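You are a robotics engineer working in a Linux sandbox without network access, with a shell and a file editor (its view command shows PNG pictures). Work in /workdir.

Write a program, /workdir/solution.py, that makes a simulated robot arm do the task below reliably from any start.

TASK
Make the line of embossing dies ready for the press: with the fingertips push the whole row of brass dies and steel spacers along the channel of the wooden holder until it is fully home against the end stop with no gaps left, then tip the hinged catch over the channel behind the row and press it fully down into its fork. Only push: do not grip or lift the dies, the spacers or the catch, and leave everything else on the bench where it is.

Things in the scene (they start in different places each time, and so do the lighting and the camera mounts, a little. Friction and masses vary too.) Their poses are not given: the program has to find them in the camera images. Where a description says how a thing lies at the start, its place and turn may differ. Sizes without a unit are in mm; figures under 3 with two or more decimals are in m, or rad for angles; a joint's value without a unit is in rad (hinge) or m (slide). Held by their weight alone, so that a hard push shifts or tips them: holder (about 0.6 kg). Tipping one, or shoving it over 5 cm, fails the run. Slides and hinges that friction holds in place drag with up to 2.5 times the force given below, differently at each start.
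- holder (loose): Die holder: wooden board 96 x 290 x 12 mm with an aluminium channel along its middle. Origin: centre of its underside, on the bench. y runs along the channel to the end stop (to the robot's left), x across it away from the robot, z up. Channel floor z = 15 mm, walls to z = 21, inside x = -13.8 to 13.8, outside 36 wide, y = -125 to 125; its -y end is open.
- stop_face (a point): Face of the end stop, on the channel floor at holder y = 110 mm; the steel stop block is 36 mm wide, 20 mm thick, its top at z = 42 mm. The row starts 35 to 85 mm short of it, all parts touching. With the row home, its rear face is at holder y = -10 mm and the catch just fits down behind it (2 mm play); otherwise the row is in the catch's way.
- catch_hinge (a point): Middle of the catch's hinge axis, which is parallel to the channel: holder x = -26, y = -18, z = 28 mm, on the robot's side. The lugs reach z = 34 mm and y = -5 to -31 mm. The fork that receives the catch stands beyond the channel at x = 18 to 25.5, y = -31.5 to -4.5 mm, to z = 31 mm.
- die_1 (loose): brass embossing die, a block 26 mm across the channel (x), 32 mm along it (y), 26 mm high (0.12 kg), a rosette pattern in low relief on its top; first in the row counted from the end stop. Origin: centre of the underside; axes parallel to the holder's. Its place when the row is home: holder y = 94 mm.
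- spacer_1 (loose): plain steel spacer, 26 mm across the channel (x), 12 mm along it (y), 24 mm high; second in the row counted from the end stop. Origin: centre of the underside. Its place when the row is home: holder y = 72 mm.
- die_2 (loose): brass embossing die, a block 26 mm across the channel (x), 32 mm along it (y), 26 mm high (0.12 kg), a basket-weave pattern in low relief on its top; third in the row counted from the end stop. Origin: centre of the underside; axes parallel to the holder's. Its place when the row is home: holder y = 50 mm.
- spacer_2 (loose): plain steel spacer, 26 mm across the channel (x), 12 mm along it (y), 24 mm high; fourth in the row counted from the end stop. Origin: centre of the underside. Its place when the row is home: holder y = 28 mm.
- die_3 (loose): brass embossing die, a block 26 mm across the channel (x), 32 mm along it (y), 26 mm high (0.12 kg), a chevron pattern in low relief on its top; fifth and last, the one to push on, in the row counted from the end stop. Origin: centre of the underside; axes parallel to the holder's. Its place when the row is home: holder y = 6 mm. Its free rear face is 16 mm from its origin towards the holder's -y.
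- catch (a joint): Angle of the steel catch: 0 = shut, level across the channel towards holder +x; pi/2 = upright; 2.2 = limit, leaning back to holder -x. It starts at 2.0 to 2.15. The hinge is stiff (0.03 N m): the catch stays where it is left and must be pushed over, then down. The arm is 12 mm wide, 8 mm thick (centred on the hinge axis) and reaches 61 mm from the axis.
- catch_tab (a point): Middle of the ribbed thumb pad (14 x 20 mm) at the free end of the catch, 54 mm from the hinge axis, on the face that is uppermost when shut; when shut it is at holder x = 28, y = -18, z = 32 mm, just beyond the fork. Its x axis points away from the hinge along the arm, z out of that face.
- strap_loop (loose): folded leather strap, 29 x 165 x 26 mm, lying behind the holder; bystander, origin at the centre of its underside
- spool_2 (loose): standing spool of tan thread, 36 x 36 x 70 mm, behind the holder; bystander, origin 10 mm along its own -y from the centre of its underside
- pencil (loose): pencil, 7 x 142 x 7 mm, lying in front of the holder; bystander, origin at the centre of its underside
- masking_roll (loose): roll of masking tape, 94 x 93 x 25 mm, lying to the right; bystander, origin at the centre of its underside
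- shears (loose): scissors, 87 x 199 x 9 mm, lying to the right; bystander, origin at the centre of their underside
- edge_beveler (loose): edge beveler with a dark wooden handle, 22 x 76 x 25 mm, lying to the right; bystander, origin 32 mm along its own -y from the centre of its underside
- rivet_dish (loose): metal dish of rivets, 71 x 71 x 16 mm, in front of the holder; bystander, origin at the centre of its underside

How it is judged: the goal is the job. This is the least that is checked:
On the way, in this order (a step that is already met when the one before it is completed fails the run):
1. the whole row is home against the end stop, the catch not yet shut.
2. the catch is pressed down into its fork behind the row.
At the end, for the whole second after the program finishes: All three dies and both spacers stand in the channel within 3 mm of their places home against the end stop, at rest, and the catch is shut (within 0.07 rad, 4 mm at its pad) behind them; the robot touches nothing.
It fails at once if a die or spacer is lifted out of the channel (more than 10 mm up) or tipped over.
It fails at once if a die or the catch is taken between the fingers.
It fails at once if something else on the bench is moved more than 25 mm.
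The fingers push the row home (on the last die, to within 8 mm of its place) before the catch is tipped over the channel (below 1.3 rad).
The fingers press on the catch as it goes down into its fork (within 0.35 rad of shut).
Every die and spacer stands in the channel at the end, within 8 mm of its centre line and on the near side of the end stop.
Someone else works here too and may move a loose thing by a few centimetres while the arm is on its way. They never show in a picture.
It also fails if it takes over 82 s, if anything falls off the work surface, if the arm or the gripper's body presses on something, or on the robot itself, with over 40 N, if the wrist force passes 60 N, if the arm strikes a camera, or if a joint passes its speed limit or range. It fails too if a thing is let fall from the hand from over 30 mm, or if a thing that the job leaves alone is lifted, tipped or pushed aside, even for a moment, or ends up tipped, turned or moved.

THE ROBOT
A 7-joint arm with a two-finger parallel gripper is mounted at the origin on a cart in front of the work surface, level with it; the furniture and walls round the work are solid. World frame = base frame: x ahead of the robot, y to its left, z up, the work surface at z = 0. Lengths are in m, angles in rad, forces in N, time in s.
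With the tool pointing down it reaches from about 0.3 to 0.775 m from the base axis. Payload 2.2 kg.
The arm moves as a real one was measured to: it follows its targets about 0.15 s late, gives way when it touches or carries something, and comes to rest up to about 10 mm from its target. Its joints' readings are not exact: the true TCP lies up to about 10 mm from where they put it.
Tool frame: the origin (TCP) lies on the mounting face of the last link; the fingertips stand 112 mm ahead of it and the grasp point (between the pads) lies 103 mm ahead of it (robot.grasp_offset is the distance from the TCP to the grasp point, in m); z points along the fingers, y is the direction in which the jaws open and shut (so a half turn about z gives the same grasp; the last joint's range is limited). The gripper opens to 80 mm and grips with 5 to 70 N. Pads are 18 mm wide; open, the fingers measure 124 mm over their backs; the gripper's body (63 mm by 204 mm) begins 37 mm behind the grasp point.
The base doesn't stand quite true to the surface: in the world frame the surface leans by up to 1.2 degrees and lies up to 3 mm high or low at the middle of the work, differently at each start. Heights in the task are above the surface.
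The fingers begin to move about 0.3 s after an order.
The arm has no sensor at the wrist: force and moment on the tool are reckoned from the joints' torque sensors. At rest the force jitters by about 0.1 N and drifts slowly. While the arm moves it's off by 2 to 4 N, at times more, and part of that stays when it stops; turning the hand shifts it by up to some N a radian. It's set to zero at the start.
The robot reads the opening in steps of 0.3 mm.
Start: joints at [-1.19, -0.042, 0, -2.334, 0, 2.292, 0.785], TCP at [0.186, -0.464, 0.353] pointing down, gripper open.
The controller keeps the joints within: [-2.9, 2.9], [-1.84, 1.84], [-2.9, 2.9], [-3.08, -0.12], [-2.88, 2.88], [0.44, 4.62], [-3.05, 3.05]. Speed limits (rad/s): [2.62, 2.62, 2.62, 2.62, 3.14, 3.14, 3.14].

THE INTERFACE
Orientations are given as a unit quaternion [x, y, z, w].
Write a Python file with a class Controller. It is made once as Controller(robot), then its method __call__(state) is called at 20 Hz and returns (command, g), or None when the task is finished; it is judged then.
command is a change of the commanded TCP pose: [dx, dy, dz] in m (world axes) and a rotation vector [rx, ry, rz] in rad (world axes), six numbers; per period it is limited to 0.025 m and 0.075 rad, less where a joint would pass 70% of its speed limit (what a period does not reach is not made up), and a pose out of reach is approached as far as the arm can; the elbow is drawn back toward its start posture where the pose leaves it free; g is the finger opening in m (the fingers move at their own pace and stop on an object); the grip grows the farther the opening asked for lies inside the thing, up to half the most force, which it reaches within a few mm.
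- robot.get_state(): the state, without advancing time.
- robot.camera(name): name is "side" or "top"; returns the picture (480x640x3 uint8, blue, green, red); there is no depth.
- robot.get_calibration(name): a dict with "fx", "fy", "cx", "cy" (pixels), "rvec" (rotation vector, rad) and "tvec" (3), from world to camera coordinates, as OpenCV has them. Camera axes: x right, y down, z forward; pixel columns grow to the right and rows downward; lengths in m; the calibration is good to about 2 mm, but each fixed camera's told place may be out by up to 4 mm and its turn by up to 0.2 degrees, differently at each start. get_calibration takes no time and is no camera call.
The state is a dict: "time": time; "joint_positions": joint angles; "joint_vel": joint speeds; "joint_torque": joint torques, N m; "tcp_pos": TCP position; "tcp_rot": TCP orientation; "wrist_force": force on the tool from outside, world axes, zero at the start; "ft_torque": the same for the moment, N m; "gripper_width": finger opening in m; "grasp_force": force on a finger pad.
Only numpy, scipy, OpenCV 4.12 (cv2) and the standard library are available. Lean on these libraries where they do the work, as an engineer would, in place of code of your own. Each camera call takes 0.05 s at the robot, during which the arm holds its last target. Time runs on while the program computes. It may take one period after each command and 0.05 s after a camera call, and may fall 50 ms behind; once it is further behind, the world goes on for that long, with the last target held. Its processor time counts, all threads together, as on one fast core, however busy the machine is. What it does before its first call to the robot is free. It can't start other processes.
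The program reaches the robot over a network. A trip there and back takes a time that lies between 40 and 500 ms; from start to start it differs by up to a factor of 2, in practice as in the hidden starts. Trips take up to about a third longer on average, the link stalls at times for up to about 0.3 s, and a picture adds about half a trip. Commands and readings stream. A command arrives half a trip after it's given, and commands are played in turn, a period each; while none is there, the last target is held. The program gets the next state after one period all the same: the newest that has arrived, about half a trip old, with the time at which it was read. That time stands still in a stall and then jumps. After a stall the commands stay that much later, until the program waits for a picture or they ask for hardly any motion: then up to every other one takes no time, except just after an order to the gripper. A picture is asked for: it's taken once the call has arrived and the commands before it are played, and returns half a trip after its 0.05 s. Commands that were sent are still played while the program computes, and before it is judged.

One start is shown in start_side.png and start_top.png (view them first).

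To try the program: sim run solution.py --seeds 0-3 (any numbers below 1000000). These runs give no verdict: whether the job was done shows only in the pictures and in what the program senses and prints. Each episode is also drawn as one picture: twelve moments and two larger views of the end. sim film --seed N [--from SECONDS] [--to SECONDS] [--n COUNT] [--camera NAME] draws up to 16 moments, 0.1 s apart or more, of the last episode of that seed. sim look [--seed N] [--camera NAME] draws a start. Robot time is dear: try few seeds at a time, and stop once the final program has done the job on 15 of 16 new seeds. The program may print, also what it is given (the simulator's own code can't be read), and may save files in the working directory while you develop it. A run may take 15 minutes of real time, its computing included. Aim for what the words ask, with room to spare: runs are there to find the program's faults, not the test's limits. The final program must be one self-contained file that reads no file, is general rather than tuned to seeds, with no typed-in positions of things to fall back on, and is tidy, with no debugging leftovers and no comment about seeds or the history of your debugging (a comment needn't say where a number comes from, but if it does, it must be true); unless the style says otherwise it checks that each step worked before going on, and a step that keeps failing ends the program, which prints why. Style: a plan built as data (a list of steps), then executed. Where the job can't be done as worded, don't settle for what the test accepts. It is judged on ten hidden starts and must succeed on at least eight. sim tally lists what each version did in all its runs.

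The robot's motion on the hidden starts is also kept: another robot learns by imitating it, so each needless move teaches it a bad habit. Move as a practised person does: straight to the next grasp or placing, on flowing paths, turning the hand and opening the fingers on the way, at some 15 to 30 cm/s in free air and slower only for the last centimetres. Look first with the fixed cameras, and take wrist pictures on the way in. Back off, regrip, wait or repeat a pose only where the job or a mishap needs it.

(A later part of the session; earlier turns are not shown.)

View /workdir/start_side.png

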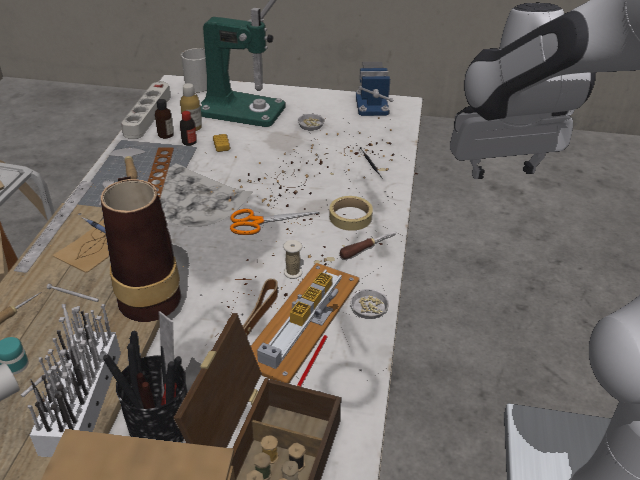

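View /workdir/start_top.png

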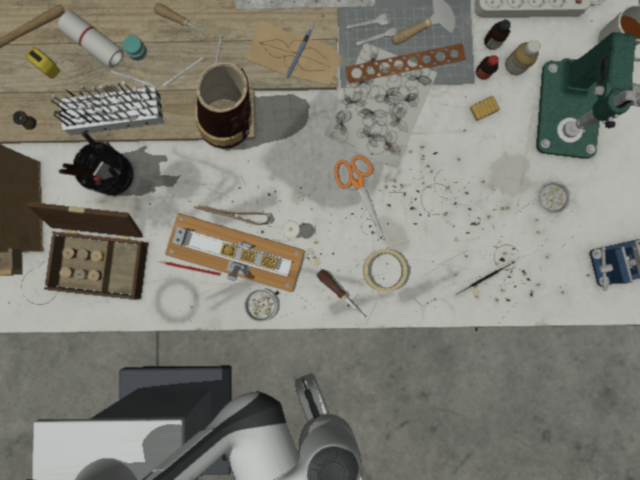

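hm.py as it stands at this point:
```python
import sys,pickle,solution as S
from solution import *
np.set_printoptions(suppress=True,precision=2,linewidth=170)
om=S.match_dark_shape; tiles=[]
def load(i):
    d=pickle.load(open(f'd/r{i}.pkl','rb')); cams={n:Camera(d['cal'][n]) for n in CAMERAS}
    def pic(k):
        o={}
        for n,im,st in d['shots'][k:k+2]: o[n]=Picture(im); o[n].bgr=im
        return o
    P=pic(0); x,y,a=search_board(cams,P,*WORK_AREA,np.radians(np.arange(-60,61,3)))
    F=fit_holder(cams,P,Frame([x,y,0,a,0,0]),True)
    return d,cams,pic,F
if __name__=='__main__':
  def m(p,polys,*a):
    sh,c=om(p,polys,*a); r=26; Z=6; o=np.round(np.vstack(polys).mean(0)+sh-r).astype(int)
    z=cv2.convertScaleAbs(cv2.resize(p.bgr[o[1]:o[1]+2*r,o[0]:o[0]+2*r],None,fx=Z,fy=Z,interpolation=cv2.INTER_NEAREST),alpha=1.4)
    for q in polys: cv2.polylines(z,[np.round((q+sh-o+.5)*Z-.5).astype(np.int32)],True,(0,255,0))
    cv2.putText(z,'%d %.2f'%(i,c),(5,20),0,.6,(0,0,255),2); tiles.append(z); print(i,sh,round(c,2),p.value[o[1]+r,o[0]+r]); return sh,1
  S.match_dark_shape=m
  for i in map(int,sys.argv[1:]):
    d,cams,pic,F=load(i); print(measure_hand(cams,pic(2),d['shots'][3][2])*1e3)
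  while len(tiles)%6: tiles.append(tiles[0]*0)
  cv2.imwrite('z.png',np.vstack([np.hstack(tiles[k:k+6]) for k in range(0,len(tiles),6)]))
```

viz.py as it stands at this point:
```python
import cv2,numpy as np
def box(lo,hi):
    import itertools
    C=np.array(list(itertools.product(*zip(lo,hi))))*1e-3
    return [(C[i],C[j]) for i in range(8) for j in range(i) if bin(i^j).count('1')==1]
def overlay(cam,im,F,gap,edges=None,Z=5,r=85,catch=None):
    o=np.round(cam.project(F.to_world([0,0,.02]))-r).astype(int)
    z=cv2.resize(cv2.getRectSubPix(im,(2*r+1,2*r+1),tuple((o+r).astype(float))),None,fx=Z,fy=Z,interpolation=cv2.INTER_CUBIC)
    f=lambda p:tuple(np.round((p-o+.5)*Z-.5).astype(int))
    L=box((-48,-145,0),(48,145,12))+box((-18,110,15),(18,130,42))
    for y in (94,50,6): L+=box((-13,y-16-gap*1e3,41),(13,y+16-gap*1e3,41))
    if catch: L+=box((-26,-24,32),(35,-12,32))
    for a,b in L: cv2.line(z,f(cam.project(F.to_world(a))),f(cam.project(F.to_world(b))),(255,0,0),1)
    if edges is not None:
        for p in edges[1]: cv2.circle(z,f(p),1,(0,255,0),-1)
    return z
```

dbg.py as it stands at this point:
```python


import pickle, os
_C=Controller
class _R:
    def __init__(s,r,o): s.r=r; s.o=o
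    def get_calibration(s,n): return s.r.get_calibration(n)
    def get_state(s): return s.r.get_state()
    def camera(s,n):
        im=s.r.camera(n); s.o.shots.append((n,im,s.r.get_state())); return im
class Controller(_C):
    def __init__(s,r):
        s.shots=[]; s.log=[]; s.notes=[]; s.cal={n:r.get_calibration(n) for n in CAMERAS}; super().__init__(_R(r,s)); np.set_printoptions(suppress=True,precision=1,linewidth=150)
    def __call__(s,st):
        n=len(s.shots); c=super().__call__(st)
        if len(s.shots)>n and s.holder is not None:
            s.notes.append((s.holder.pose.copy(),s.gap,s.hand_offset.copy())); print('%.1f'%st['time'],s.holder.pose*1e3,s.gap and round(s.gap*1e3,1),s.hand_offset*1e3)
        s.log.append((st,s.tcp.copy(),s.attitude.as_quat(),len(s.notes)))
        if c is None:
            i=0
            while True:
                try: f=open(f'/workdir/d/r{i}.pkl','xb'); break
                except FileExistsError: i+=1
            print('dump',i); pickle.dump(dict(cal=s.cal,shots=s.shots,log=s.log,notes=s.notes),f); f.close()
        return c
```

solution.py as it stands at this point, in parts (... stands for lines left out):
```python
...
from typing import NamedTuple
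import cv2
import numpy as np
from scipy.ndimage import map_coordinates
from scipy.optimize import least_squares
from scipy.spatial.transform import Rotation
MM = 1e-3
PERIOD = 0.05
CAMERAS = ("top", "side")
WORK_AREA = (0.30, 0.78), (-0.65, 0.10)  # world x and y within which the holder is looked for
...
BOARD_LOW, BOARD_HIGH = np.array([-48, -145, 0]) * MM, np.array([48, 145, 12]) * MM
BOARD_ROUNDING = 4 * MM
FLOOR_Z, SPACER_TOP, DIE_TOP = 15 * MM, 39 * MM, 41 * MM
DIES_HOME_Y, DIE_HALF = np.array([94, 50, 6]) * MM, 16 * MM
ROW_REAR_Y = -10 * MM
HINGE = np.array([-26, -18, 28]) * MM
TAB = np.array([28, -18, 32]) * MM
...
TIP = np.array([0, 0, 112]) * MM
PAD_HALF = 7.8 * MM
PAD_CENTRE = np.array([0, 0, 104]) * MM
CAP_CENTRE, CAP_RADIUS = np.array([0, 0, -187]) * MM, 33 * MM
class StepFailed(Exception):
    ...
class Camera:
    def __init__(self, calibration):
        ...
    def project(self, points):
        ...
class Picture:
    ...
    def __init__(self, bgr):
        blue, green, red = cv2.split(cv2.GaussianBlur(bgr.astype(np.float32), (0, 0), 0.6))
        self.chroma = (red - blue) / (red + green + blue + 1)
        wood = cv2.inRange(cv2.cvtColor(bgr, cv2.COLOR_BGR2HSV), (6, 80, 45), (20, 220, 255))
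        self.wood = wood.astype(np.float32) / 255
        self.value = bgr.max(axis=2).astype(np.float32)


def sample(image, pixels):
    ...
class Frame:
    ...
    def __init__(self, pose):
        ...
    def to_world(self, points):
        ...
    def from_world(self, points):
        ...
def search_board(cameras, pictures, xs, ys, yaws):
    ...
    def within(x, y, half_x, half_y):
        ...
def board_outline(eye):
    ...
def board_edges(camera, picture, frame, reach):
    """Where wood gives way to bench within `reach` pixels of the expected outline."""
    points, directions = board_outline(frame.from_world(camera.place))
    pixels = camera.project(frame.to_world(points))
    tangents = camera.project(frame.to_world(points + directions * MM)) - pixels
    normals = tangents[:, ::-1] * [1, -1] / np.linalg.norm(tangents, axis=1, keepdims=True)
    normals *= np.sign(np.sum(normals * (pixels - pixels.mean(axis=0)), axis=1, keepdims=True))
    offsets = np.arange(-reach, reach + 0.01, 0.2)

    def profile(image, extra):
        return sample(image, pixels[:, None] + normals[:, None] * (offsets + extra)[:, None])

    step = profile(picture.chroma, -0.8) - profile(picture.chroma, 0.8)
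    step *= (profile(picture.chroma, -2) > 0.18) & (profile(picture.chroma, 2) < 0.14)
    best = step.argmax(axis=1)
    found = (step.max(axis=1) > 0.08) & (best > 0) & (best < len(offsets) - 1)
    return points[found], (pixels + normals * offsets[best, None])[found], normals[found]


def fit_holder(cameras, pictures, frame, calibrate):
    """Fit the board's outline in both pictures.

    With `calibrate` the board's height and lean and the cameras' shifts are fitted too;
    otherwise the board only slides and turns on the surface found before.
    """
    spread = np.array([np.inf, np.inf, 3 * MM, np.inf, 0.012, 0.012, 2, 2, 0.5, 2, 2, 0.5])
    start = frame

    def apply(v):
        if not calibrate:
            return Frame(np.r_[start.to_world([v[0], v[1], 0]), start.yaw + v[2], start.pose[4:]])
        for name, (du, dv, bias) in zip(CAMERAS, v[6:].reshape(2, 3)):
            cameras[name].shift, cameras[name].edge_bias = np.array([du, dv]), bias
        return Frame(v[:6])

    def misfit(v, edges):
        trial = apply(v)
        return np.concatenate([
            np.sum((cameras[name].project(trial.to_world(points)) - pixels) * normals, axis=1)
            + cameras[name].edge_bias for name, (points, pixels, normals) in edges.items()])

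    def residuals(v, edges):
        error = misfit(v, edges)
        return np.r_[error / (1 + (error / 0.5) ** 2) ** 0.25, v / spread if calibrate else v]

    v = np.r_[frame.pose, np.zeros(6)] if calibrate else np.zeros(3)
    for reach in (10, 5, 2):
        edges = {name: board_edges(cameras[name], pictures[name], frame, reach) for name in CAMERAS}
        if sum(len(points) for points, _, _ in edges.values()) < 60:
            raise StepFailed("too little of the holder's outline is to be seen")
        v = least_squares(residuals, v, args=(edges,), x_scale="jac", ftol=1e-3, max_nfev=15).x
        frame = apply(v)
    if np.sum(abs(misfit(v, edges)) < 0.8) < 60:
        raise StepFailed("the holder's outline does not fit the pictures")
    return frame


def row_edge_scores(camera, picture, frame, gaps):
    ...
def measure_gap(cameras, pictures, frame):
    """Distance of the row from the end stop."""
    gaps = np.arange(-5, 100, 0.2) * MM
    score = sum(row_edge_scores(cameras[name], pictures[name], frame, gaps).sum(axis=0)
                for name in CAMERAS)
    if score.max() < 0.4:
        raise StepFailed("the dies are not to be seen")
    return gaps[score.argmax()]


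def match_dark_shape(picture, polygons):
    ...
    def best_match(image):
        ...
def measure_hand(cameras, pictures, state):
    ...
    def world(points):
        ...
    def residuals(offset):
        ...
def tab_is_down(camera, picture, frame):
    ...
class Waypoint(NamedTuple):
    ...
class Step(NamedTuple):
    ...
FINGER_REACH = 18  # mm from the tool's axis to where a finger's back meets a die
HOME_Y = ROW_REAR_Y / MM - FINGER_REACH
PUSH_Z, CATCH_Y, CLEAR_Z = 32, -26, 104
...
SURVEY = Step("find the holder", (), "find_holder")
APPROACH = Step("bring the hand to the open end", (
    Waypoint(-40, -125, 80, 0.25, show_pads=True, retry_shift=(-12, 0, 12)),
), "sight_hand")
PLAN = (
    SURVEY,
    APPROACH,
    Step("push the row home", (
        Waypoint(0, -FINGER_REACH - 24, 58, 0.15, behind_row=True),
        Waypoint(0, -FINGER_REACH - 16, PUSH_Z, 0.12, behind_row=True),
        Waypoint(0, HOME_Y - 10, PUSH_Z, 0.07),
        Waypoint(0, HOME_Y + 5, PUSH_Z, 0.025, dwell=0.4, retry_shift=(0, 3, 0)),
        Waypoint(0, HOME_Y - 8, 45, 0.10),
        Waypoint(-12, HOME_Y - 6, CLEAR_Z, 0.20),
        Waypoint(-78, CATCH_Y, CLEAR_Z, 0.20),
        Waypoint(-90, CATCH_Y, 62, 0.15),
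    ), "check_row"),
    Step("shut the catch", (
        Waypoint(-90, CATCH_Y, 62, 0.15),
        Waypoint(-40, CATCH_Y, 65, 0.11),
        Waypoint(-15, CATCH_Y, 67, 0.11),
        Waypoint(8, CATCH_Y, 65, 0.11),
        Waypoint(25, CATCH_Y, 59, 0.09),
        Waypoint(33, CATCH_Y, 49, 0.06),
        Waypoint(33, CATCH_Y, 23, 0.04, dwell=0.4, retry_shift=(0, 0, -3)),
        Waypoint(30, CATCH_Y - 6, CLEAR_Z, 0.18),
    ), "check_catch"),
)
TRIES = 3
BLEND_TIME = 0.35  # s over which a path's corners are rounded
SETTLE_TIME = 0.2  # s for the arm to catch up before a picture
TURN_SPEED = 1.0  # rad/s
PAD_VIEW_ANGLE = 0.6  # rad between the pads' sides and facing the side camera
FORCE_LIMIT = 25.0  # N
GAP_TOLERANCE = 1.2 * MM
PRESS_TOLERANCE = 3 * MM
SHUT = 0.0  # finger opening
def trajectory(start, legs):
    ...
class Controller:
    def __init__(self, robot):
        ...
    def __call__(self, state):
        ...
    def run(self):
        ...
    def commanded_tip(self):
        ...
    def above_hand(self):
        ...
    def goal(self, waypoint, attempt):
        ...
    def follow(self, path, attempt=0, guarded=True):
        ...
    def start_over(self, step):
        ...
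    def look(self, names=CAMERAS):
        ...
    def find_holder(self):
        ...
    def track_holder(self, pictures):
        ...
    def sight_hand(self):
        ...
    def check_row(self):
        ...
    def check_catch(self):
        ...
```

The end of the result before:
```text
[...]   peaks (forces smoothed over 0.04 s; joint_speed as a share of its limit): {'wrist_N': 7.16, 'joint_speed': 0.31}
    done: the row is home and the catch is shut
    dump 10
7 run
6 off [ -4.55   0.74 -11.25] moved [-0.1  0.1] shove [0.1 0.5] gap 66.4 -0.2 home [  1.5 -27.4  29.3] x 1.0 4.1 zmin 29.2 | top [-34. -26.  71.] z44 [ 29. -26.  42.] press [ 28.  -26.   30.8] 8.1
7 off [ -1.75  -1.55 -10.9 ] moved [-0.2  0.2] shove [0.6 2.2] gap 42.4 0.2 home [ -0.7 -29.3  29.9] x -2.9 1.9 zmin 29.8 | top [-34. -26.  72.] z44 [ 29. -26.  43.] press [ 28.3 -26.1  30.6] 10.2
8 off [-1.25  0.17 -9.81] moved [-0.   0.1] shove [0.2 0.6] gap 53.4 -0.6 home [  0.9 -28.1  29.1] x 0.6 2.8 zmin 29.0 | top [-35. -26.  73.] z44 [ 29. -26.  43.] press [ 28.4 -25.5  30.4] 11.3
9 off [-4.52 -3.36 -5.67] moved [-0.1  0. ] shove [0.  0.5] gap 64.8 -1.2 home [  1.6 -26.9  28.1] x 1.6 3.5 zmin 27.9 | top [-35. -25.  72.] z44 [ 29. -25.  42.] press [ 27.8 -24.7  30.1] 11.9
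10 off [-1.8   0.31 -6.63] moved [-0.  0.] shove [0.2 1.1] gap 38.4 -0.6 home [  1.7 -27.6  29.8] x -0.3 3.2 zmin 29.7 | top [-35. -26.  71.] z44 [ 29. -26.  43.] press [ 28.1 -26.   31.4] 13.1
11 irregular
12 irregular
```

```bash
cd /workdir; cat > t5.py <<'E'
from hm import *
for i,ks in ((12,(2,)),(11,(3,))):
    d,cams,pic,F=load(i)
    for n in d['notes']: print(n[0]*1e3,n[1],n[2]*1e3)
    F=Frame(d['notes'][1][0]); off=d['notes'][1][2]
    for st,p,q,k in d['log'][::2]:
        if k in ks:
            R=Rotation.from_quat(st['tcp_rot']); print('%.2f'%st['time'],(F.from_world(p+Rotation.from_quat(q).apply(TIP)+off)*1e3).round(1),(F.from_world(st['tcp_pos']+R.apply(TIP)+off)*1e3).round(1),(st['wrist_force']@F.rotation).round(1))
print()
for i in (1,2,3,6,7,8,9,10,11,12):
    d,cams,pic,F=load(i); P=pic(4); F=Frame(d['notes'][2][0]); g=np.arange(-.006,.007,.0002)
    print(i,round(d['notes'][2][1]*1e3,1))
    for n in CAMERAS:
        Sx=row_edge_scores(cams[n],P[n],F,g); print('   ',n,g[Sx.argmax(1)]*1e3,Sx.max(1))
from viz import overlay
O=[]
for i,k,j in ((12,4,2),(11,4,2)):
    d,cams,pic,F=load(i); P=pic(k); F=Frame(d['notes'][j][0])
    O.append(np.hstack([overlay(cams[n],P[n].bgr,F,0,board_edges(cams[n],P[n],F,2)) for n in CAMERAS]))
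cv2.imwrite('z.png',np.vstack(O))
E
python3 t5.py
```

View /workdir/z.png

```text
[ 555.01 -355.79   -1.27 -435.16   -0.02    4.45] None [0. 0. 0.]
[ 555.45 -356.31   -1.26 -435.44   -0.02    4.45] 0.08100000000000007 [-1.76  2.95 -7.68]
[ 556.24 -354.54   -1.28 -439.22   -0.02    4.45] 0.002000000000000006 [-1.76  2.95 -7.68]
[ 556.27 -354.82   -1.27 -436.63   -0.02    4.45] 0.001600000000000006 [-1.78  2.25 -7.44]
[ 560.32 -348.62   -1.28 -444.23   -0.02    4.45] 0.002000000000000006 [-1.78  2.25 -7.44]
[ 560.28 -348.9    -1.28 -440.78   -0.02    4.45] 0.001600000000000006 [-1.74  1.94 -7.64]
[ 566.3  -339.86   -1.27 -451.64   -0.02    4.45] 0.002000000000000006 [-1.74  1.94 -7.64]
3.73 [ -42.7 -123.    72.1] [ -45.3 -120.    72.7] [-0.5  0.2  1. ]
3.82 [ -38.9 -123.9   70.8] [ -45.3 -120.    72.7] [-0.3  0.2  0.9]
3.92 [ -31.1 -125.7   68.3] [ -45.3 -120.    72.7] [-0.3  0.1  1.1]
4.03 [ -21.5 -128.    65.1] [ -45.3 -120.    72.7] [-0.4  0.1  1.1]
4.12 [ -11.9 -130.1   61.7] [ -45.3 -120.    72.7] [-0.3  0.1  0.9]
4.15 [  -4.3 -131.2   56.7] [ -45.3 -120.    72.7] [-0.5  0.   0.8]
4.33 [  -0.7 -129.8   48.4] [ -40.1 -120.8   74. ] [-1.8  0.   1.1]
4.42 [   0.  -126.1   39.2] [ -33.5 -122.9   73. ] [-1.3 -1.6 -0.3]
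4.53 [   0.  -120.8   33.6] [ -23.9 -125.2   69.4] [-1.5 -1.5  0.1]
4.62 [   0.  -114.3   32.1] [ -15.5 -126.3   64.9] [-1.8 -0.6 -0.6]
4.73 [   0.  -107.3   32. ] [  -8.2 -126.6   57.1] [-0.6 -1.9 -0.3]
4.80 [   0.  -100.3   32. ] [  -6.1 -125.9   50.4] [-0.6 -2.4  2.1]
4.80 [  0.  -93.3  32. ] [  -6.1 -125.9   50.4] [-0.6 -2.4  2.1]
4.80 [  0.  -86.3  32. ] [  -6.1 -125.9   50.4] [-0.6 -2.4  2.1]
5.12 [  0.  -79.3  32. ] [  -3.4 -108.9   31.5] [-1.4 -2.4  0.4]
5.23 [ -0.  -72.3  32. ] [  -2.1 -106.4   31.9] [-1.4 -3.  -0.3]
5.30 [  0.  -65.3  32. ] [  -2.1 -106.5   31.9] [-0.8 -2.9 -0.7]
5.42 [  0.  -58.3  32. ] [  -1.3 -103.7   31.8] [-2.1 -3.9  1.5]
5.53 [  0.  -51.3  32. ] [ -0.2 -97.5  31.2] [-3.  -4.8  2. ]
5.54 [  0.  -44.6  32. ] [ -0.1 -96.9  31.2] [-3.6 -5.3  1.5]
5.73 [  0.  -39.1  32. ] [  1.9 -81.9  29.3] [-2.1 -4.9  1.7]
5.83 [  0.  -35.4  32. ] [  2.3 -74.9  29. ] [-2.  -4.4  1.2]
5.93 [  0.  -32.8  32. ] [  2.2 -68.3  29. ] [ 0.  -2.5  0.8]
6.03 [  0.  -30.3  32. ] [  2.2 -61.8  29. ] [ 0.4 -4.   0.4]
6.12 [  0.  -27.8  32. ] [  2.2 -54.6  29. ] [-0.2 -3.6  0.9]
6.23 [  0.  -25.4  32. ] [  2.2 -47.1  28.9] [-1.9 -2.5  0.9]
6.32 [ -0.  -23.7  32. ] [  2.2 -42.   28.9] [-0.3 -3.2  0.8]
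6.36 [  0.  -23.1  32. ] [  2.1 -39.8  28.9] [-0.5 -2.5  1.1]
6.46 [  0. -23.  32.] [  2.1 -35.9  28.9] [-0.5 -2.8  1.6]
6.63 [  0.  -23.4  32.4] [  2.  -32.5  28.9] [ 0.3 -3.7  1.6]
6.70 [ -0.  -25.7  34.7] [  1.9 -31.2  28.9] [ 0.2 -4.   1.3]
6.83 [ -0.3 -30.4  40.9] [  1.9 -29.   29. ] [-0.1 -5.4  0.6]
6.91 [ -1.9 -34.2  52.7] [  1.9 -28.6  29. ] [-0.  -5.5  0.9]
6.99 [ -5.1 -35.1  69.8] [  1.9 -28.3  29. ] [-0.  -5.5  0.4]
7.09 [-10.1 -34.4  87.9] [  1.9 -27.9  29. ] [ 0.1 -5.7  0.2]
7.23 [-20.3 -33.   99.8] [  1.9 -27.8  29.1] [ 0.4 -4.7 -0.4]
7.31 [-37.  -31.  103.7] [  1.9 -28.   29.4] [ 0.2 -3.  -0.3]
7.41 [-56.1 -28.7 103.5] [  2.8 -29.   31.9] [-0.7 -1.1 -0.4]
7.49 [-71.7 -26.9  99.7] [  4.5 -32.3  37.8] [-0.5 -1.4 -0.7]
7.62 [-81.  -26.1  89.9] [  6.8 -37.3  54.3] [-0.7 -2.4 -2.5]
7.72 [-85.7 -26.   76.9] [  5.1 -37.8  74.6] [ 1.  -1.5 -0.2]
7.83 [-88.6 -26.   66.8] [ -2.7 -36.2  93.2] [ 1.6 -1.5  0.4]
7.93 [-89.8 -26.   62.6] [-17.9 -33.4 100.9] [ 1.5 -0.6  1.8]
8.03 [-90. -26.  62.] [-40.  -30.5  99.9] [ 0.8 -1.2  0.9]
8.12 [-90. -26.  62.] [-58.4 -28.3  96. ] [-0.2 -0.5  1.4]
8.22 [-90. -26.  62.] [-72.7 -26.6  89.9] [-0.8 -2.4  0.6]
[ 590.68 -272.94   -3.19 -150.53    5.04  -15.15] None [0. 0. 0.]
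[ 590.63 -272.96   -3.17 -149.67    5.04  -15.15] 0.03960000000000004 [ -0.69   2.4  -11.37]
[ 590.99 -269.99   -3.19 -151.99    5.04  -15.15] 0.00020000000000000462 [ -0.69   2.4  -11.37]
[ 590.99 -269.99   -3.19 -151.99    5.04  -15.15] 0.00020000000000000462 [ -0.69   2.4  -11.37]
[ 628.5  -273.83   -3.14  -97.81    5.04  -15.15] 4.440892098500626e-18 [ -0.25   2.33 -11.18]
[ 628.5  -273.83   -3.14  -97.81    5.04  -15.15] 4.440892098500626e-18 [ -0.25   2.33 -11.18]
8.85 [-89.5 -25.6  62. ] [-92.7 -24.5  62.9] [-2.4  1.1 -1.2]
8.97 [-86.2 -24.4  62.2] [-92.7 -24.5  62.9] [-2.5  1.  -1.1]
9.06 [-78.3 -23.2  62.7] [-92.7 -24.5  62.9] [-2.5  1.1 -1.3]
9.19 [-67.8 -22.9  63.4] [-92.7 -24.5  62.9] [-2.4  1.  -1.1]
9.29 [-56.8 -22.9  64. ] [-92.7 -24.5  62.9] [-2.5  1.1 -1.1]
9.38 [-45.8 -22.9  64.7] [-92.1 -24.3  63.2] [-2.8  1.  -1.7]
9.47 [-34.9 -22.9  65.5] [-89.4 -23.7  64.7] [-2.3  0.8 -1.2]
9.57 [-23.9 -23.   66.2] [-82.1 -22.6  67.5] [-2.8  0.7 -0.6]
9.68 [-12.9 -23.   66.4] [-69.7 -21.6  69.9] [-3.2  1.7 -0.1]
9.79 [ -2.1 -23.   65.7] [-58.2 -21.9  71.2] [-6.   1.   2.6]
9.89 [  8.  -23.   64.1] [-48.5 -22.5  72.3] [-4.9  1.   2.6]
9.97 [ 16.9 -23.   61.6] [-39.7 -22.8  73.5] [-4.9  1.5  1.5]
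10.09 [ 23.9 -23.1  58.1] [-26.8 -22.8  75.3] [-6.2  0.2  4.1]
10.19 [ 28.7 -23.1  53.8] [-15.9 -22.7  77. ] [-5.1  1.1  4.3]
10.28 [ 31.5 -23.1  49.4] [ -6.9 -22.3  76.6] [-3.9  1.5  1.6]
10.38 [ 32.7 -23.1  45.2] [  3.  -21.4  71.4] [-2.1  0.9  0.2]
10.45 [ 32.8 -23.1  41.2] [  9.6 -21.2  66.6] [-4.   2.1  0.9]
10.57 [ 32.8 -23.1  37.2] [ 18.5 -21.5  60.8] [-3.   1.6  2.2]
10.69 [ 32.8 -23.1  33.2] [ 25.1 -21.7  56.1] [-2.   2.2  2.3]
10.77 [ 32.8 -23.1  29.2] [ 27.6 -21.9  53.1] [-1.3  1.7  3.5]
10.88 [ 32.8 -23.1  25.7] [ 29.2 -22.2  48.2] [-1.3  2.4  2.7]
10.98 [ 32.8 -23.1  23.6] [ 29.5 -22.4  44.4] [-0.6  2.3  3.4]
11.08 [ 32.8 -23.1  23. ] [ 29.5 -22.5  41. ] [-0.5  0.3  3. ]
11.16 [ 32.8 -23.1  23.1] [ 29.6 -22.4  38.6] [-1.2  0.9  3.7]
11.28 [ 32.8 -23.3  25.4] [ 30.1 -22.6  36.6] [-3.9  2.   9. ]
11.38 [ 32.4 -23.9  34.1] [ 30.1 -22.6  36.5] [-4.2  1.7 11. ]
11.48 [ 31.9 -25.   49.5] [ 30.1 -22.6  36.4] [-4.1  1.7 11.4]
11.57 [ 31.2 -26.4  67.3] [ 30.1 -22.6  36.4] [-4.   1.7 11.4]
11.68 [ 30.6 -27.6  84.5] [ 30.1 -22.6  36.5] [-4.8  2.  11. ]
11.72 [ 30.1 -28.6  97.5] [ 30.2 -22.6  36.6] [-4.8  2.   8.9]
11.85 [ 29.9 -29.  103.2] [ 31.3 -23.4  37.7] [-2.6  1.  -1.9]
11.95 [ 29.8 -29.1 104. ] [ 34.5 -26.4  44.6] [-0.8  1.3 -4.2]
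12.07 [ 29.8 -29.1 104. ] [ 37.7 -29.9  64.3] [-1.2  0.3 -3.6]
12.12 [ 29.8 -29.1 104. ] [ 38.2 -30.8  74.9] [-1.9  2.  -1.5]

1 0.2
    top [ 0.8 -0.   1.   0.2  1.2 -1.6] [0.15 0.16 0.14 0.15 0.15 0.15]
    side [ 6.2 -0.4  0.6 -1.   0.2 -1.2] [0.   0.21 0.25 0.22 0.25 0.19]
2 -1.0
    top [ 1.2 -0.   1.4 -0.   1.4 -1.8] [0.12 0.13 0.12 0.13 0.12 0.15]
    side [-6.  -2.4 -0.6 -2.  -0.6 -2.2] [-0.    0.21  0.25  0.21  0.24  0.19]
3 -0.2
    top [ 1.6 -0.6  2.  -0.2  1.8 -2. ] [0.12 0.12 0.13 0.11 0.12 0.14]
    side [-4.  -1.2  0.8 -3.   6.8 -0.8] [0.01 0.14 0.11 0.   0.01 0.23]
6 -0.2
    top [ 0.8 -1.   1.6 -0.6  1.2 -1.4] [0.14 0.13 0.13 0.13 0.14 0.15]
    side [ 6.8 -0.6  0.2 -1.2 -0.2 -1.4] [0.   0.17 0.22 0.17 0.22 0.14]
7 0.2
    top [ 1.  -0.2  1.8 -0.   1.4 -1.4] [0.13 0.13 0.13 0.12 0.12 0.13]
    side [ 2.8 -0.8  0.8 -0.2  0.8 -1. ] [0.   0.22 0.27 0.23 0.26 0.2 ]
8 -0.6
    top [ 0.6 -0.8  1.  -0.6  1.  -1.8] [0.11 0.1  0.1  0.1  0.1  0.11]
    side [-6.  -1.6 -0.2 -1.4 -0.2 -1.8] [0.   0.23 0.26 0.22 0.25 0.21]
9 -1.2
    top [ 0.8 -1.   1.4 -1.   1.4 -1.4] [0.14 0.14 0.14 0.13 0.12 0.14]
    side [ 6.8 -2.4 -1.2 -2.6 -1.2 -3. ] [0.   0.17 0.23 0.16 0.21 0.17]
10 -0.6
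    top [ 0.8 -1.   1.  -1.4  1.2 -1.2] [0.15 0.15 0.15 0.15 0.15 0.16]
    side [ 6.8 -1.  -0.6 -1.4 -0.6 -1.6] [0.01 0.17 0.22 0.16 0.21 0.11]
11 0.2
    top [ 1.8  0.2  2.2  0.4  2.  -0.6] [0.12 0.13 0.12 0.12 0.11 0.14]
    side [ 1.6  1.   0.8 -0.8 -0.  -1.4] [-0.    0.03  0.15  0.17  0.23  0.15]
12 2.0
    top [ 0.6 -0.   0.8 -0.   1.  -1.6] [0.12 0.12 0.11 0.11 0.11 0.12]
    side [-3.6  2.8  3.4  2.6  4.   3.2] [0.   0.15 0.2  0.16 0.19 0.13]
```

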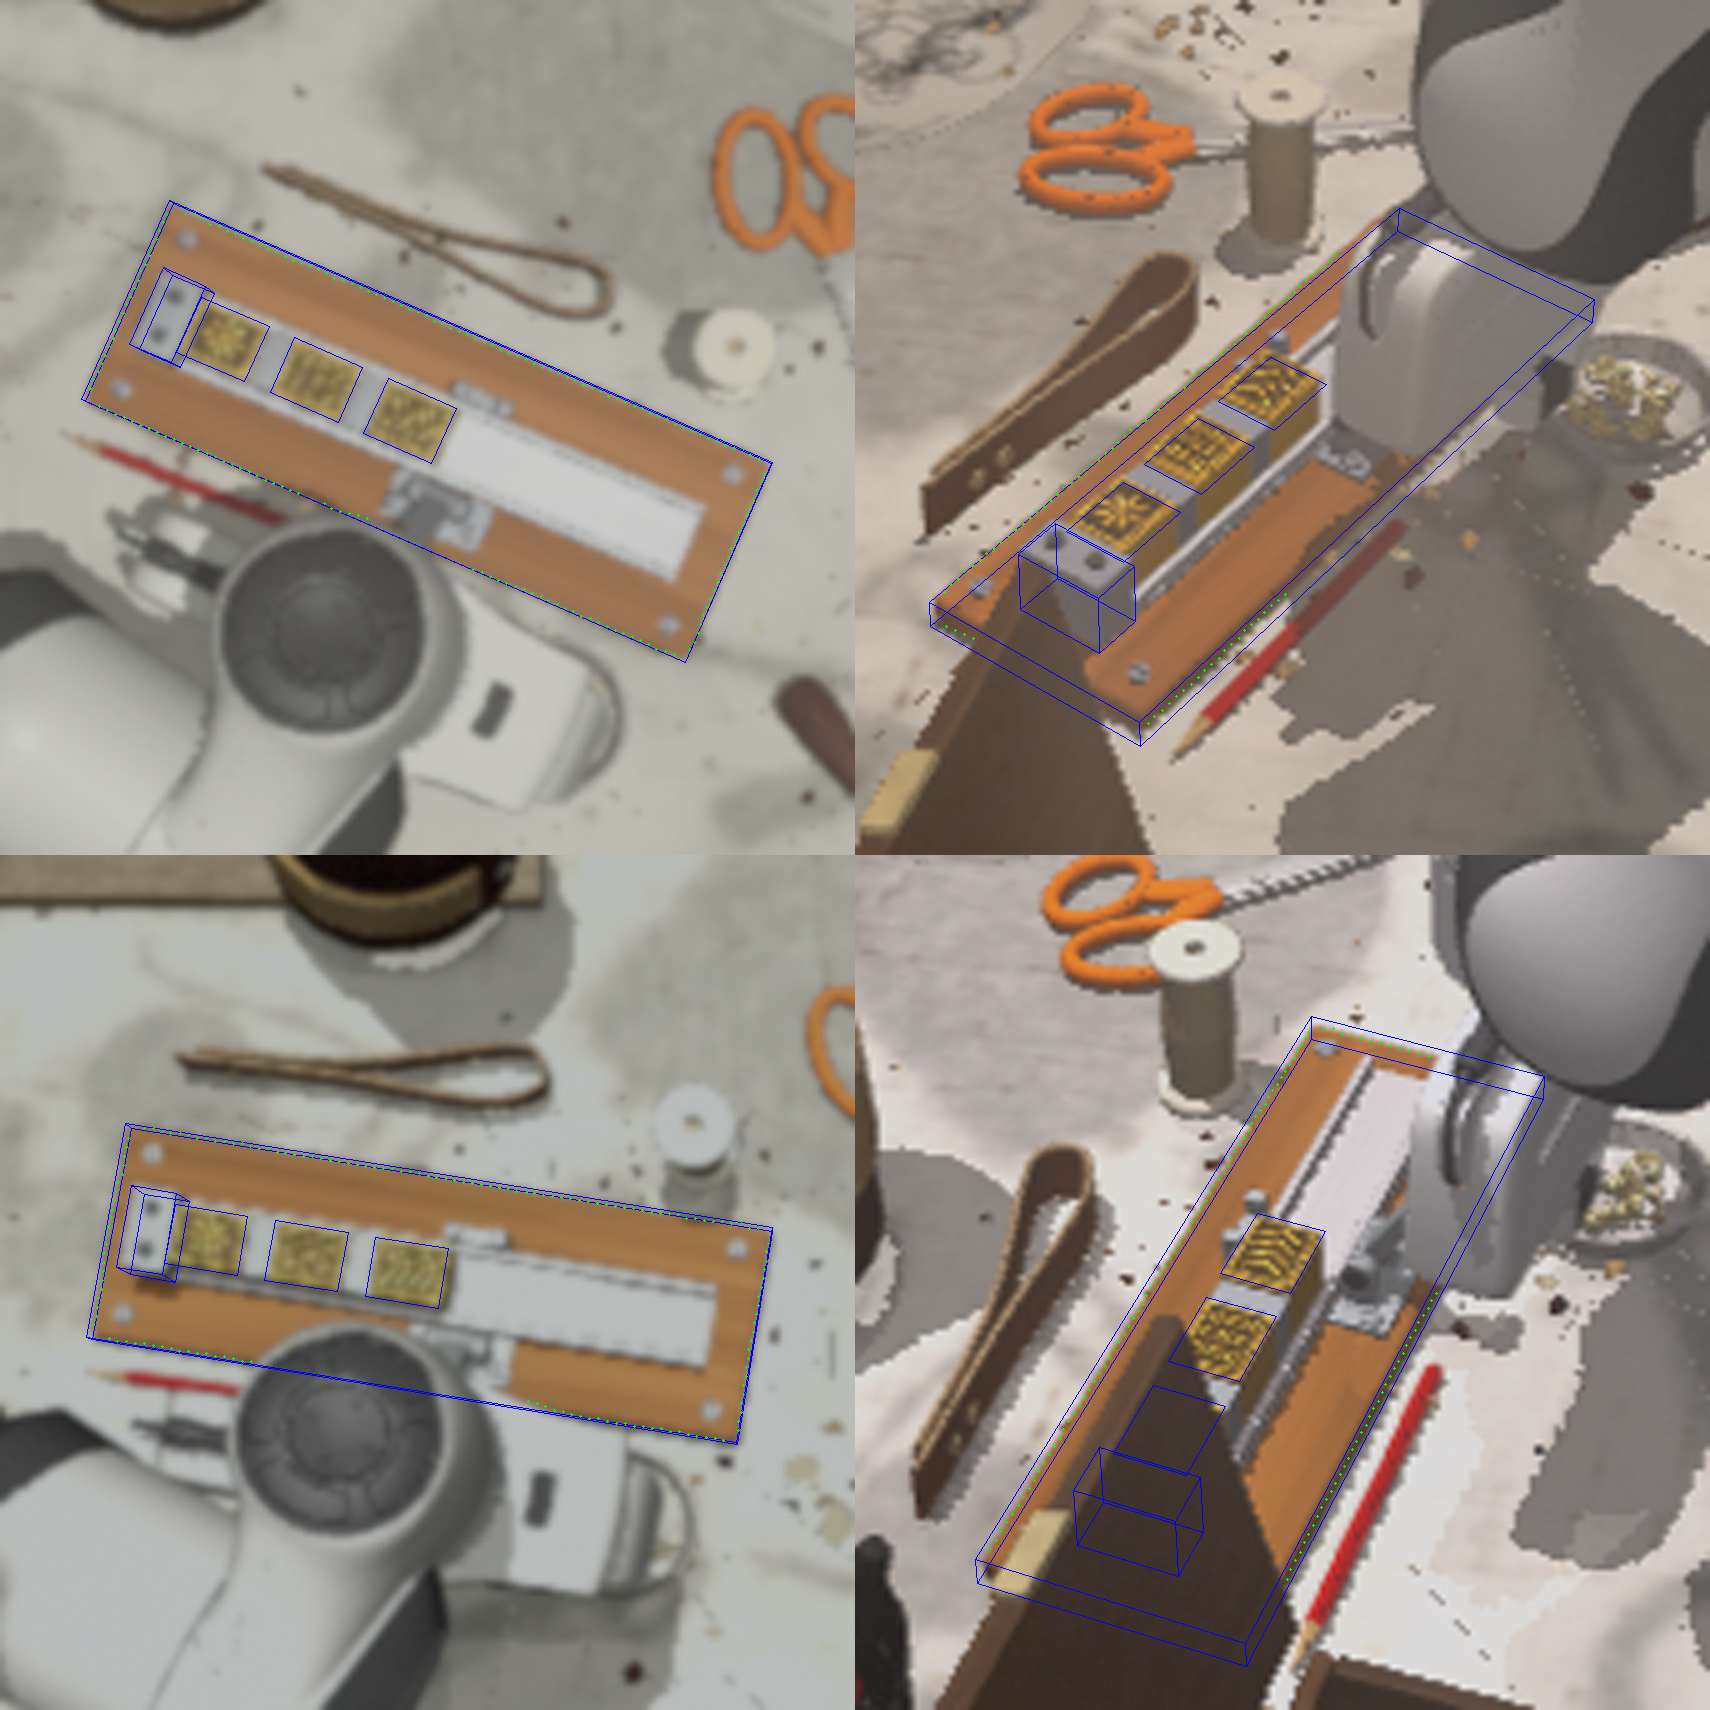

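```bash
cd /workdir; sim film --seed 9 --from 9.3 --to 11.5 --n 12 --camera side; python3 - <<'E'
s=open('solution.py').read()
s=s.replace('''    step = profile(picture.chroma, -0.8) - profile(picture.chroma, 0.8)
    step *= (profile(picture.chroma, -2) > 0.18) & (profile(picture.chroma, 2) < 0.14)
''','''    inner, outer = profile(-2), profile(2)
    step = (profile(-0.8) - profile(0.8)) * (inner > 0.1) * (outer < 0.45 * inner)
''').replace("def profile(image, extra):\n        return sample(image,","def profile(extra):\n        return sample(picture.chroma,").replace("step.max(axis=1) > 0.08","step.max(axis=1) > 0.05")
s=s.replace("frame, reach) for name in CAMERAS}","frame, reach) for name in pictures}").replace("""                for name in CAMERAS)
    if score.max() < 0.4""","""                for name in pictures)
    if score.max() < 0.2""").replace("(6, 80, 45)","(6, 70, 45)")
open('solution.py','w').write(s)
E
cat > t6.py <<'E'
from hm import *
for i in map(int,sys.argv[1:]):
    d,cams,pic,F=load(i); g=np.arange(-.006,.007,.0002)
    P=pic(0); G=[measure_gap(cams,{n:P[n]},F)*1e3 for n in CAMERAS]
    print(i,F.pose[2:]*1e3,np.array([c.edge_bias for c in cams.values()]),np.array(G),end=' ')
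    if len(d['shots'])<6 or d['notes'][2][1]>.01: print(); continue
    P={'top':pic(4)['top']}; F2=fit_holder(cams,P,F,False); gp=measure_gap(cams,P,F2); Sx=row_edge_scores(cams['top'],P['top'],F2,g)
    print('shove',F.from_world(F2.pose[:3])[:2]*1e3,'gap %.1f'%(gp*1e3),'%.2f'%Sx.sum(0).max(),end=' ')
    n,im,_=d['shots'][-1]
    try: F3=fit_holder(cams,{n:Picture(im)},F2,False); print('sweep',F2.from_world(F3.pose[:3])[:2]*1e3,'%.1f'%np.degrees(F3.yaw-F2.yaw))
    except StepFailed as e: print(e)
E
python3 t6.py 0 1 2 3 4 5 6 7 8 9 10 11 12
python3 - <<'E'
import pickle,cv2,numpy as np
T=[]
for i in (1,2,3,6,7,8,9,10,11,12):
    s=pickle.load(open(f'/workdir/d/r{i}.pkl','rb'))['shots']; a,b=[cv2.cvtColor(s[k][1],cv2.COLOR_BGR2GRAY)[100:380,80:460] for k in (0,4)]; T.append(np.dstack([a,a,b]))
cv2.imwrite('/workdir/z.png',np.vstack([np.hstack(T[:5]),np.hstack(T[5:])]))
E
```

View /workdir/z.png

```text
picture: /workdir/pics/part_1_9.png
0 [  -0.96 -466.88    3.73  -13.52] [-0.48 -0.46] [67.  66.2] 
1 [ -0.12 -75.5    7.54  -5.69] [-0.57 -0.5 ] [64.6 63.8] shove [0.05 0.56] gap 0.4 0.83 sweep [ 0.68 -0.37] 0.0
2 [  -0.22 -239.09   -2.56    6.19] [-0.6  -0.22] [64.2 63.2] shove [-0.02  0.68] gap 0.2 0.68 sweep [ 7.1  -0.18] 0.6
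3 [   0.47 -373.99    4.24    9.62] [-0.6  -0.43] [67.  66.4] shove [0.05 0.3 ] gap 1.0 0.60 sweep [ 0.53 -0.21] 0.0
4 [   1.03 -332.03    6.13   -2.96] [-0.34 -0.35] [54.  53.2] 
5 [   1.41 -398.99    0.92   11.96] [-0.54 -0.27] [42.4 42. ] 
6 [  -0.96 -466.88    3.73  -13.52] [-0.48 -0.46] [67.  66.2] shove [0.07 0.58] gap 0.2 0.72 sweep [0.4  0.24] 0.2
7 [   1.41 -398.99    0.92   11.96] [-0.54 -0.27] [42.4 42. ] shove [0.46 2.48] gap 0.4 0.68 sweep [ 0.51 -0.16] -0.0
8 [   1.03 -332.03    6.13   -2.96] [-0.34 -0.35] [54.  53.2] shove [0.12 0.63] gap -0.2 0.56 sweep [ 1.1 -0. ] -0.1
9 [   1.4  -146.29    2.15   -3.11] [-0.55 -0.57] [66.  64.2] shove [-0.07  0.62] gap 0.0 0.68 sweep [ 0.64 -0.31] 0.1
10 [  -1.21 -487.23   -4.28   -2.44] [-0.47 -0.06] [39.  38.2] shove [0.17 1.12] gap -0.2 0.83 sweep [ 0.93 -0.19] 0.2
11 [  -3.46 -150.4     5.16  -15.99] [-0.47 -0.76] [40.4 39.2] shove [-0.01  2.93] gap 0.6 0.67 too little of the holder's outline is to be seen
12 [  -0.29 -435.08    7.12   -4.99] [-0.43 -0.26] [79.4 78.4] shove [0.02 1.69] gap 0.6 0.66 sweep [ 2.93 18.03] -0.8
```

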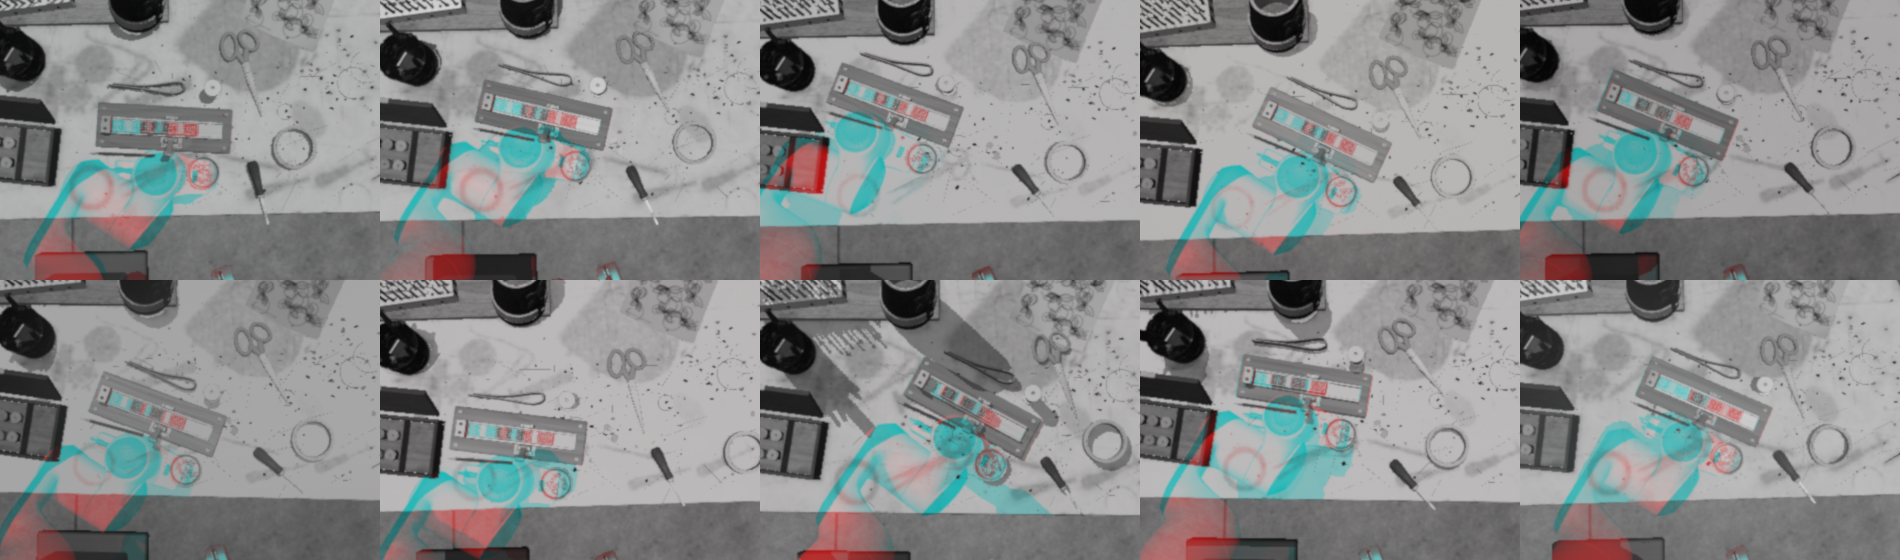

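View /workdir/pics/part_1_9.png

```bash
cd /workdir; cat > sw.py <<'E'
from hm import *
for i in map(int,sys.argv[2:]):
    d=pickle.load(open(f'd/r{i}.pkl','rb')); k0=int(sys.argv[1]); F=Frame(d['notes'][k0-1][0]); off=d['notes'][1][2]; print(i); last=None; f0=None
    for st,p,q,k in d['log']:
        if k==k0:
            R=Rotation.from_quat(st['tcp_rot']); t=F.from_world(st['tcp_pos']+R.apply(TIP)+off)*1e3
            if last is None or np.linalg.norm(t-last)>6:
                last=t; print('  ',t.round(0),(st['wrist_force']@F.rotation).round(1),'r %.0f'%np.hypot(t[0]+36,t[2]-28))
                if t[2]<34 and k0==3: break
E
python3 sw.py 3 2 1 6
```

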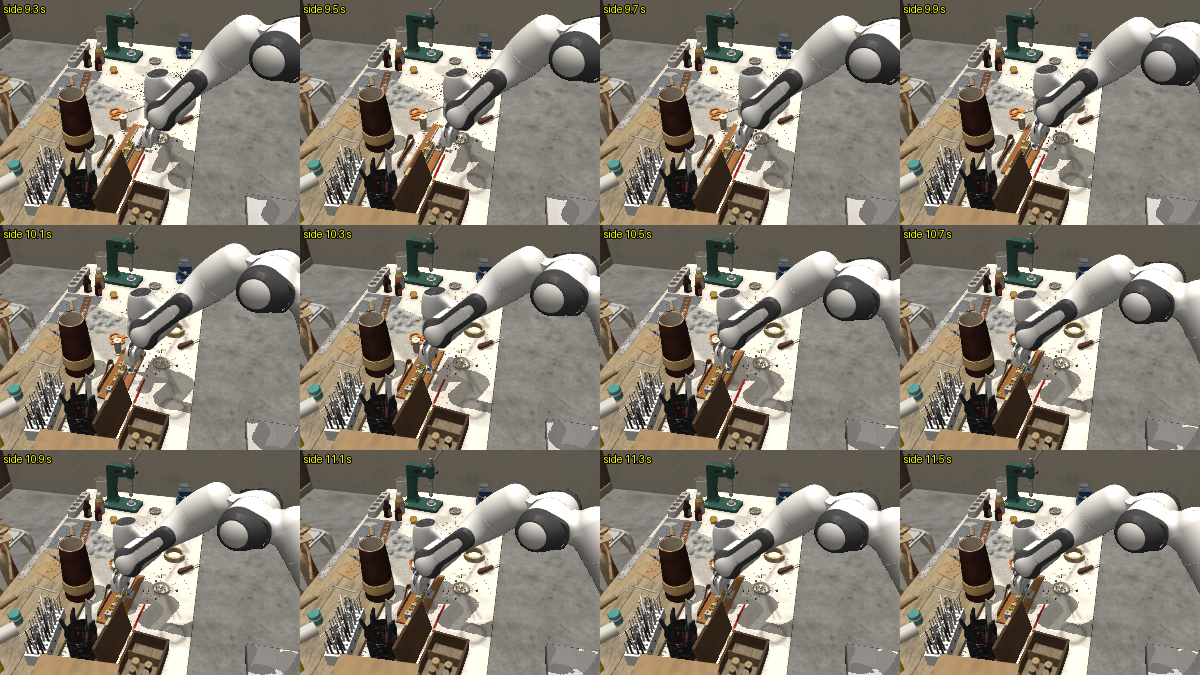

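```text
2
   [-87. -25.  77.] [-0.8 -0.6 -2. ] r 71
   [-93. -25.  63.] [-1.5 -0.1 -1.9] r 67
   [-83. -26.  68.] [-2.2 -0.7 -1.1] r 61
   [-72. -26.  70.] [-1.9 -0.3 -2.2] r 55
   [-64. -26.  70.] [-4.6 -1.2  1.3] r 50
   [-55. -26.  70.] [-4.5 -1.7  0.5] r 47
   [-44. -26.  72.] [-3.9 -0.9 -1.9] r 45
   [-38. -26.  73.] [-5.3 -1.   0.2] r 45
   [-24. -26.  73.] [-3.5 -0.7 -0.8] r 46
   [-13. -25.  71.] [-3.2 -1.7 -2.8] r 49
   [ -2. -25.  69.] [-3.4 -1.  -1.2] r 53
   [  6. -25.  66.] [-2.1 -1.2 -0.2] r 57
   [ 13. -25.  64.] [-3.1 -0.1 -1.6] r 61
   [ 19. -25.  60.] [-2.3 -1.6 -0.5] r 64
   [ 24. -25.  54.] [-2.4 -0.6 -0.4] r 66
   [ 27. -25.  48.] [-1.7 -1.1 -1.5] r 66
   [ 29. -25.  42.] [-1.1 -0.3 -0.7] r 66
   [ 29. -26.  36.] [-0.6 -1.3  0.9] r 66
   [ 35. -29.  38.] [-0.9 -1.4 -3.6] r 72
   [ 37. -31.  47.] [-2.  -1.1 -5. ] r 75
   [ 38. -32.  56.] [-1.4  0.9 -3.2] r 79
   [ 39. -33.  68.] [ 0.1 -0.2 -3.6] r 85
1
   [-86. -26.  79.] [0.7 3.4 0.3] r 72
   [-92. -24.  63.] [0.9 4.  1.3] r 66
   [-87. -25.  66.] [0.3 4.6 0.9] r 63
   [-76. -25.  69.] [-0.1  4.1 -0.3] r 57
   [-70. -25.  70.] [ 2.   3.5 -1.2] r 54
   [-56. -24.  71.] [-0.8  3.6  2.3] r 47
   [-47. -25.  71.] [-0.1  5.3  1.7] r 45
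   [-33. -25.  72.] [-1.1  3.9  0.7] r 44
   [-25. -25.  72.] [ 0.   4.7 -0.2] r 45
   [-16. -25.  70.] [-0.9  3.5 -1.7] r 46
   [ -9. -25.  68.] [-1.9  2.6 -0.4] r 49
   [ -2. -25.  68.] [-0.6  3.3 -0.2] r 53
   [  8. -24.  67.] [-0.4  3.9  1.3] r 59
   [ 18. -24.  62.] [0.1 4.5 0.8] r 64
   [ 23. -24.  58.] [0.4 3.6 0.5] r 66
   [ 27. -24.  53.] [0.8 4.1 0.5] r 67
   [ 29. -24.  45.] [2.1 3.6 1.3] r 68
   [ 30. -24.  38.] [2.4 3.1 2.9] r 66
   [ 28. -24.  31.] [1.8 3.8 3.1] r 64
6
   [-90. -26.  72.] [1.6 1.  0.1] r 70
   [-93. -26.  63.] [ 3.1  3.5 -0.1] r 67
   [-84. -26.  68.] [0.3 1.8 0.2] r 62
   [-72. -25.  70.] [2.1 2.  1.6] r 55
   [-66. -25.  70.] [ 1.  -0.8 -1.2] r 52
   [-55. -26.  70.] [-0.2  1.1  1.4] r 46
   [-45. -26.  71.] [1.3 0.9 2.3] r 44
   [-34. -26.  71.] [ 2.  -0.2  0.2] r 44
   [-23. -26.  71.] [ 1.2  1.3 -0.2] r 45
   [-12. -26.  70.] [ 1.2  0.9 -0.9] r 48
   [ -1. -26.  69.] [0.7 0.5 0.7] r 54
   [  7. -26.  67.] [2.4 1.7 0.2] r 58
   [ 14. -26.  64.] [0.5 1.4 0.8] r 62
   [ 21. -26.  59.] [1.3 1.3 1.7] r 65
   [ 27. -26.  50.] [1.3 0.2 1.9] r 67
   [ 29. -26.  44.] [2.1 0.7 3.2] r 67
   [ 29. -26.  37.] [2.2 1.5 1.7] r 65
   [ 35. -28.  40.] [ 1.5  1.5 -2.5] r 72
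   [ 38. -30.  54.] [ 2.2  0.6 -1.9] r 78
   [ 39. -31.  62.] [ 2.8  1.8 -2.2] r 82
   [ 40. -32.  76.] [ 3.4  0.8 -0.4] r 90
   [ 40. -33.  85.] [ 3.1  1.4 -0.8] r 95
   [ 40. -33.  94.] [2.3 1.6 0.7] r 100
   [ 39. -33. 100.] [2.8 1.  0.5] r 104
```

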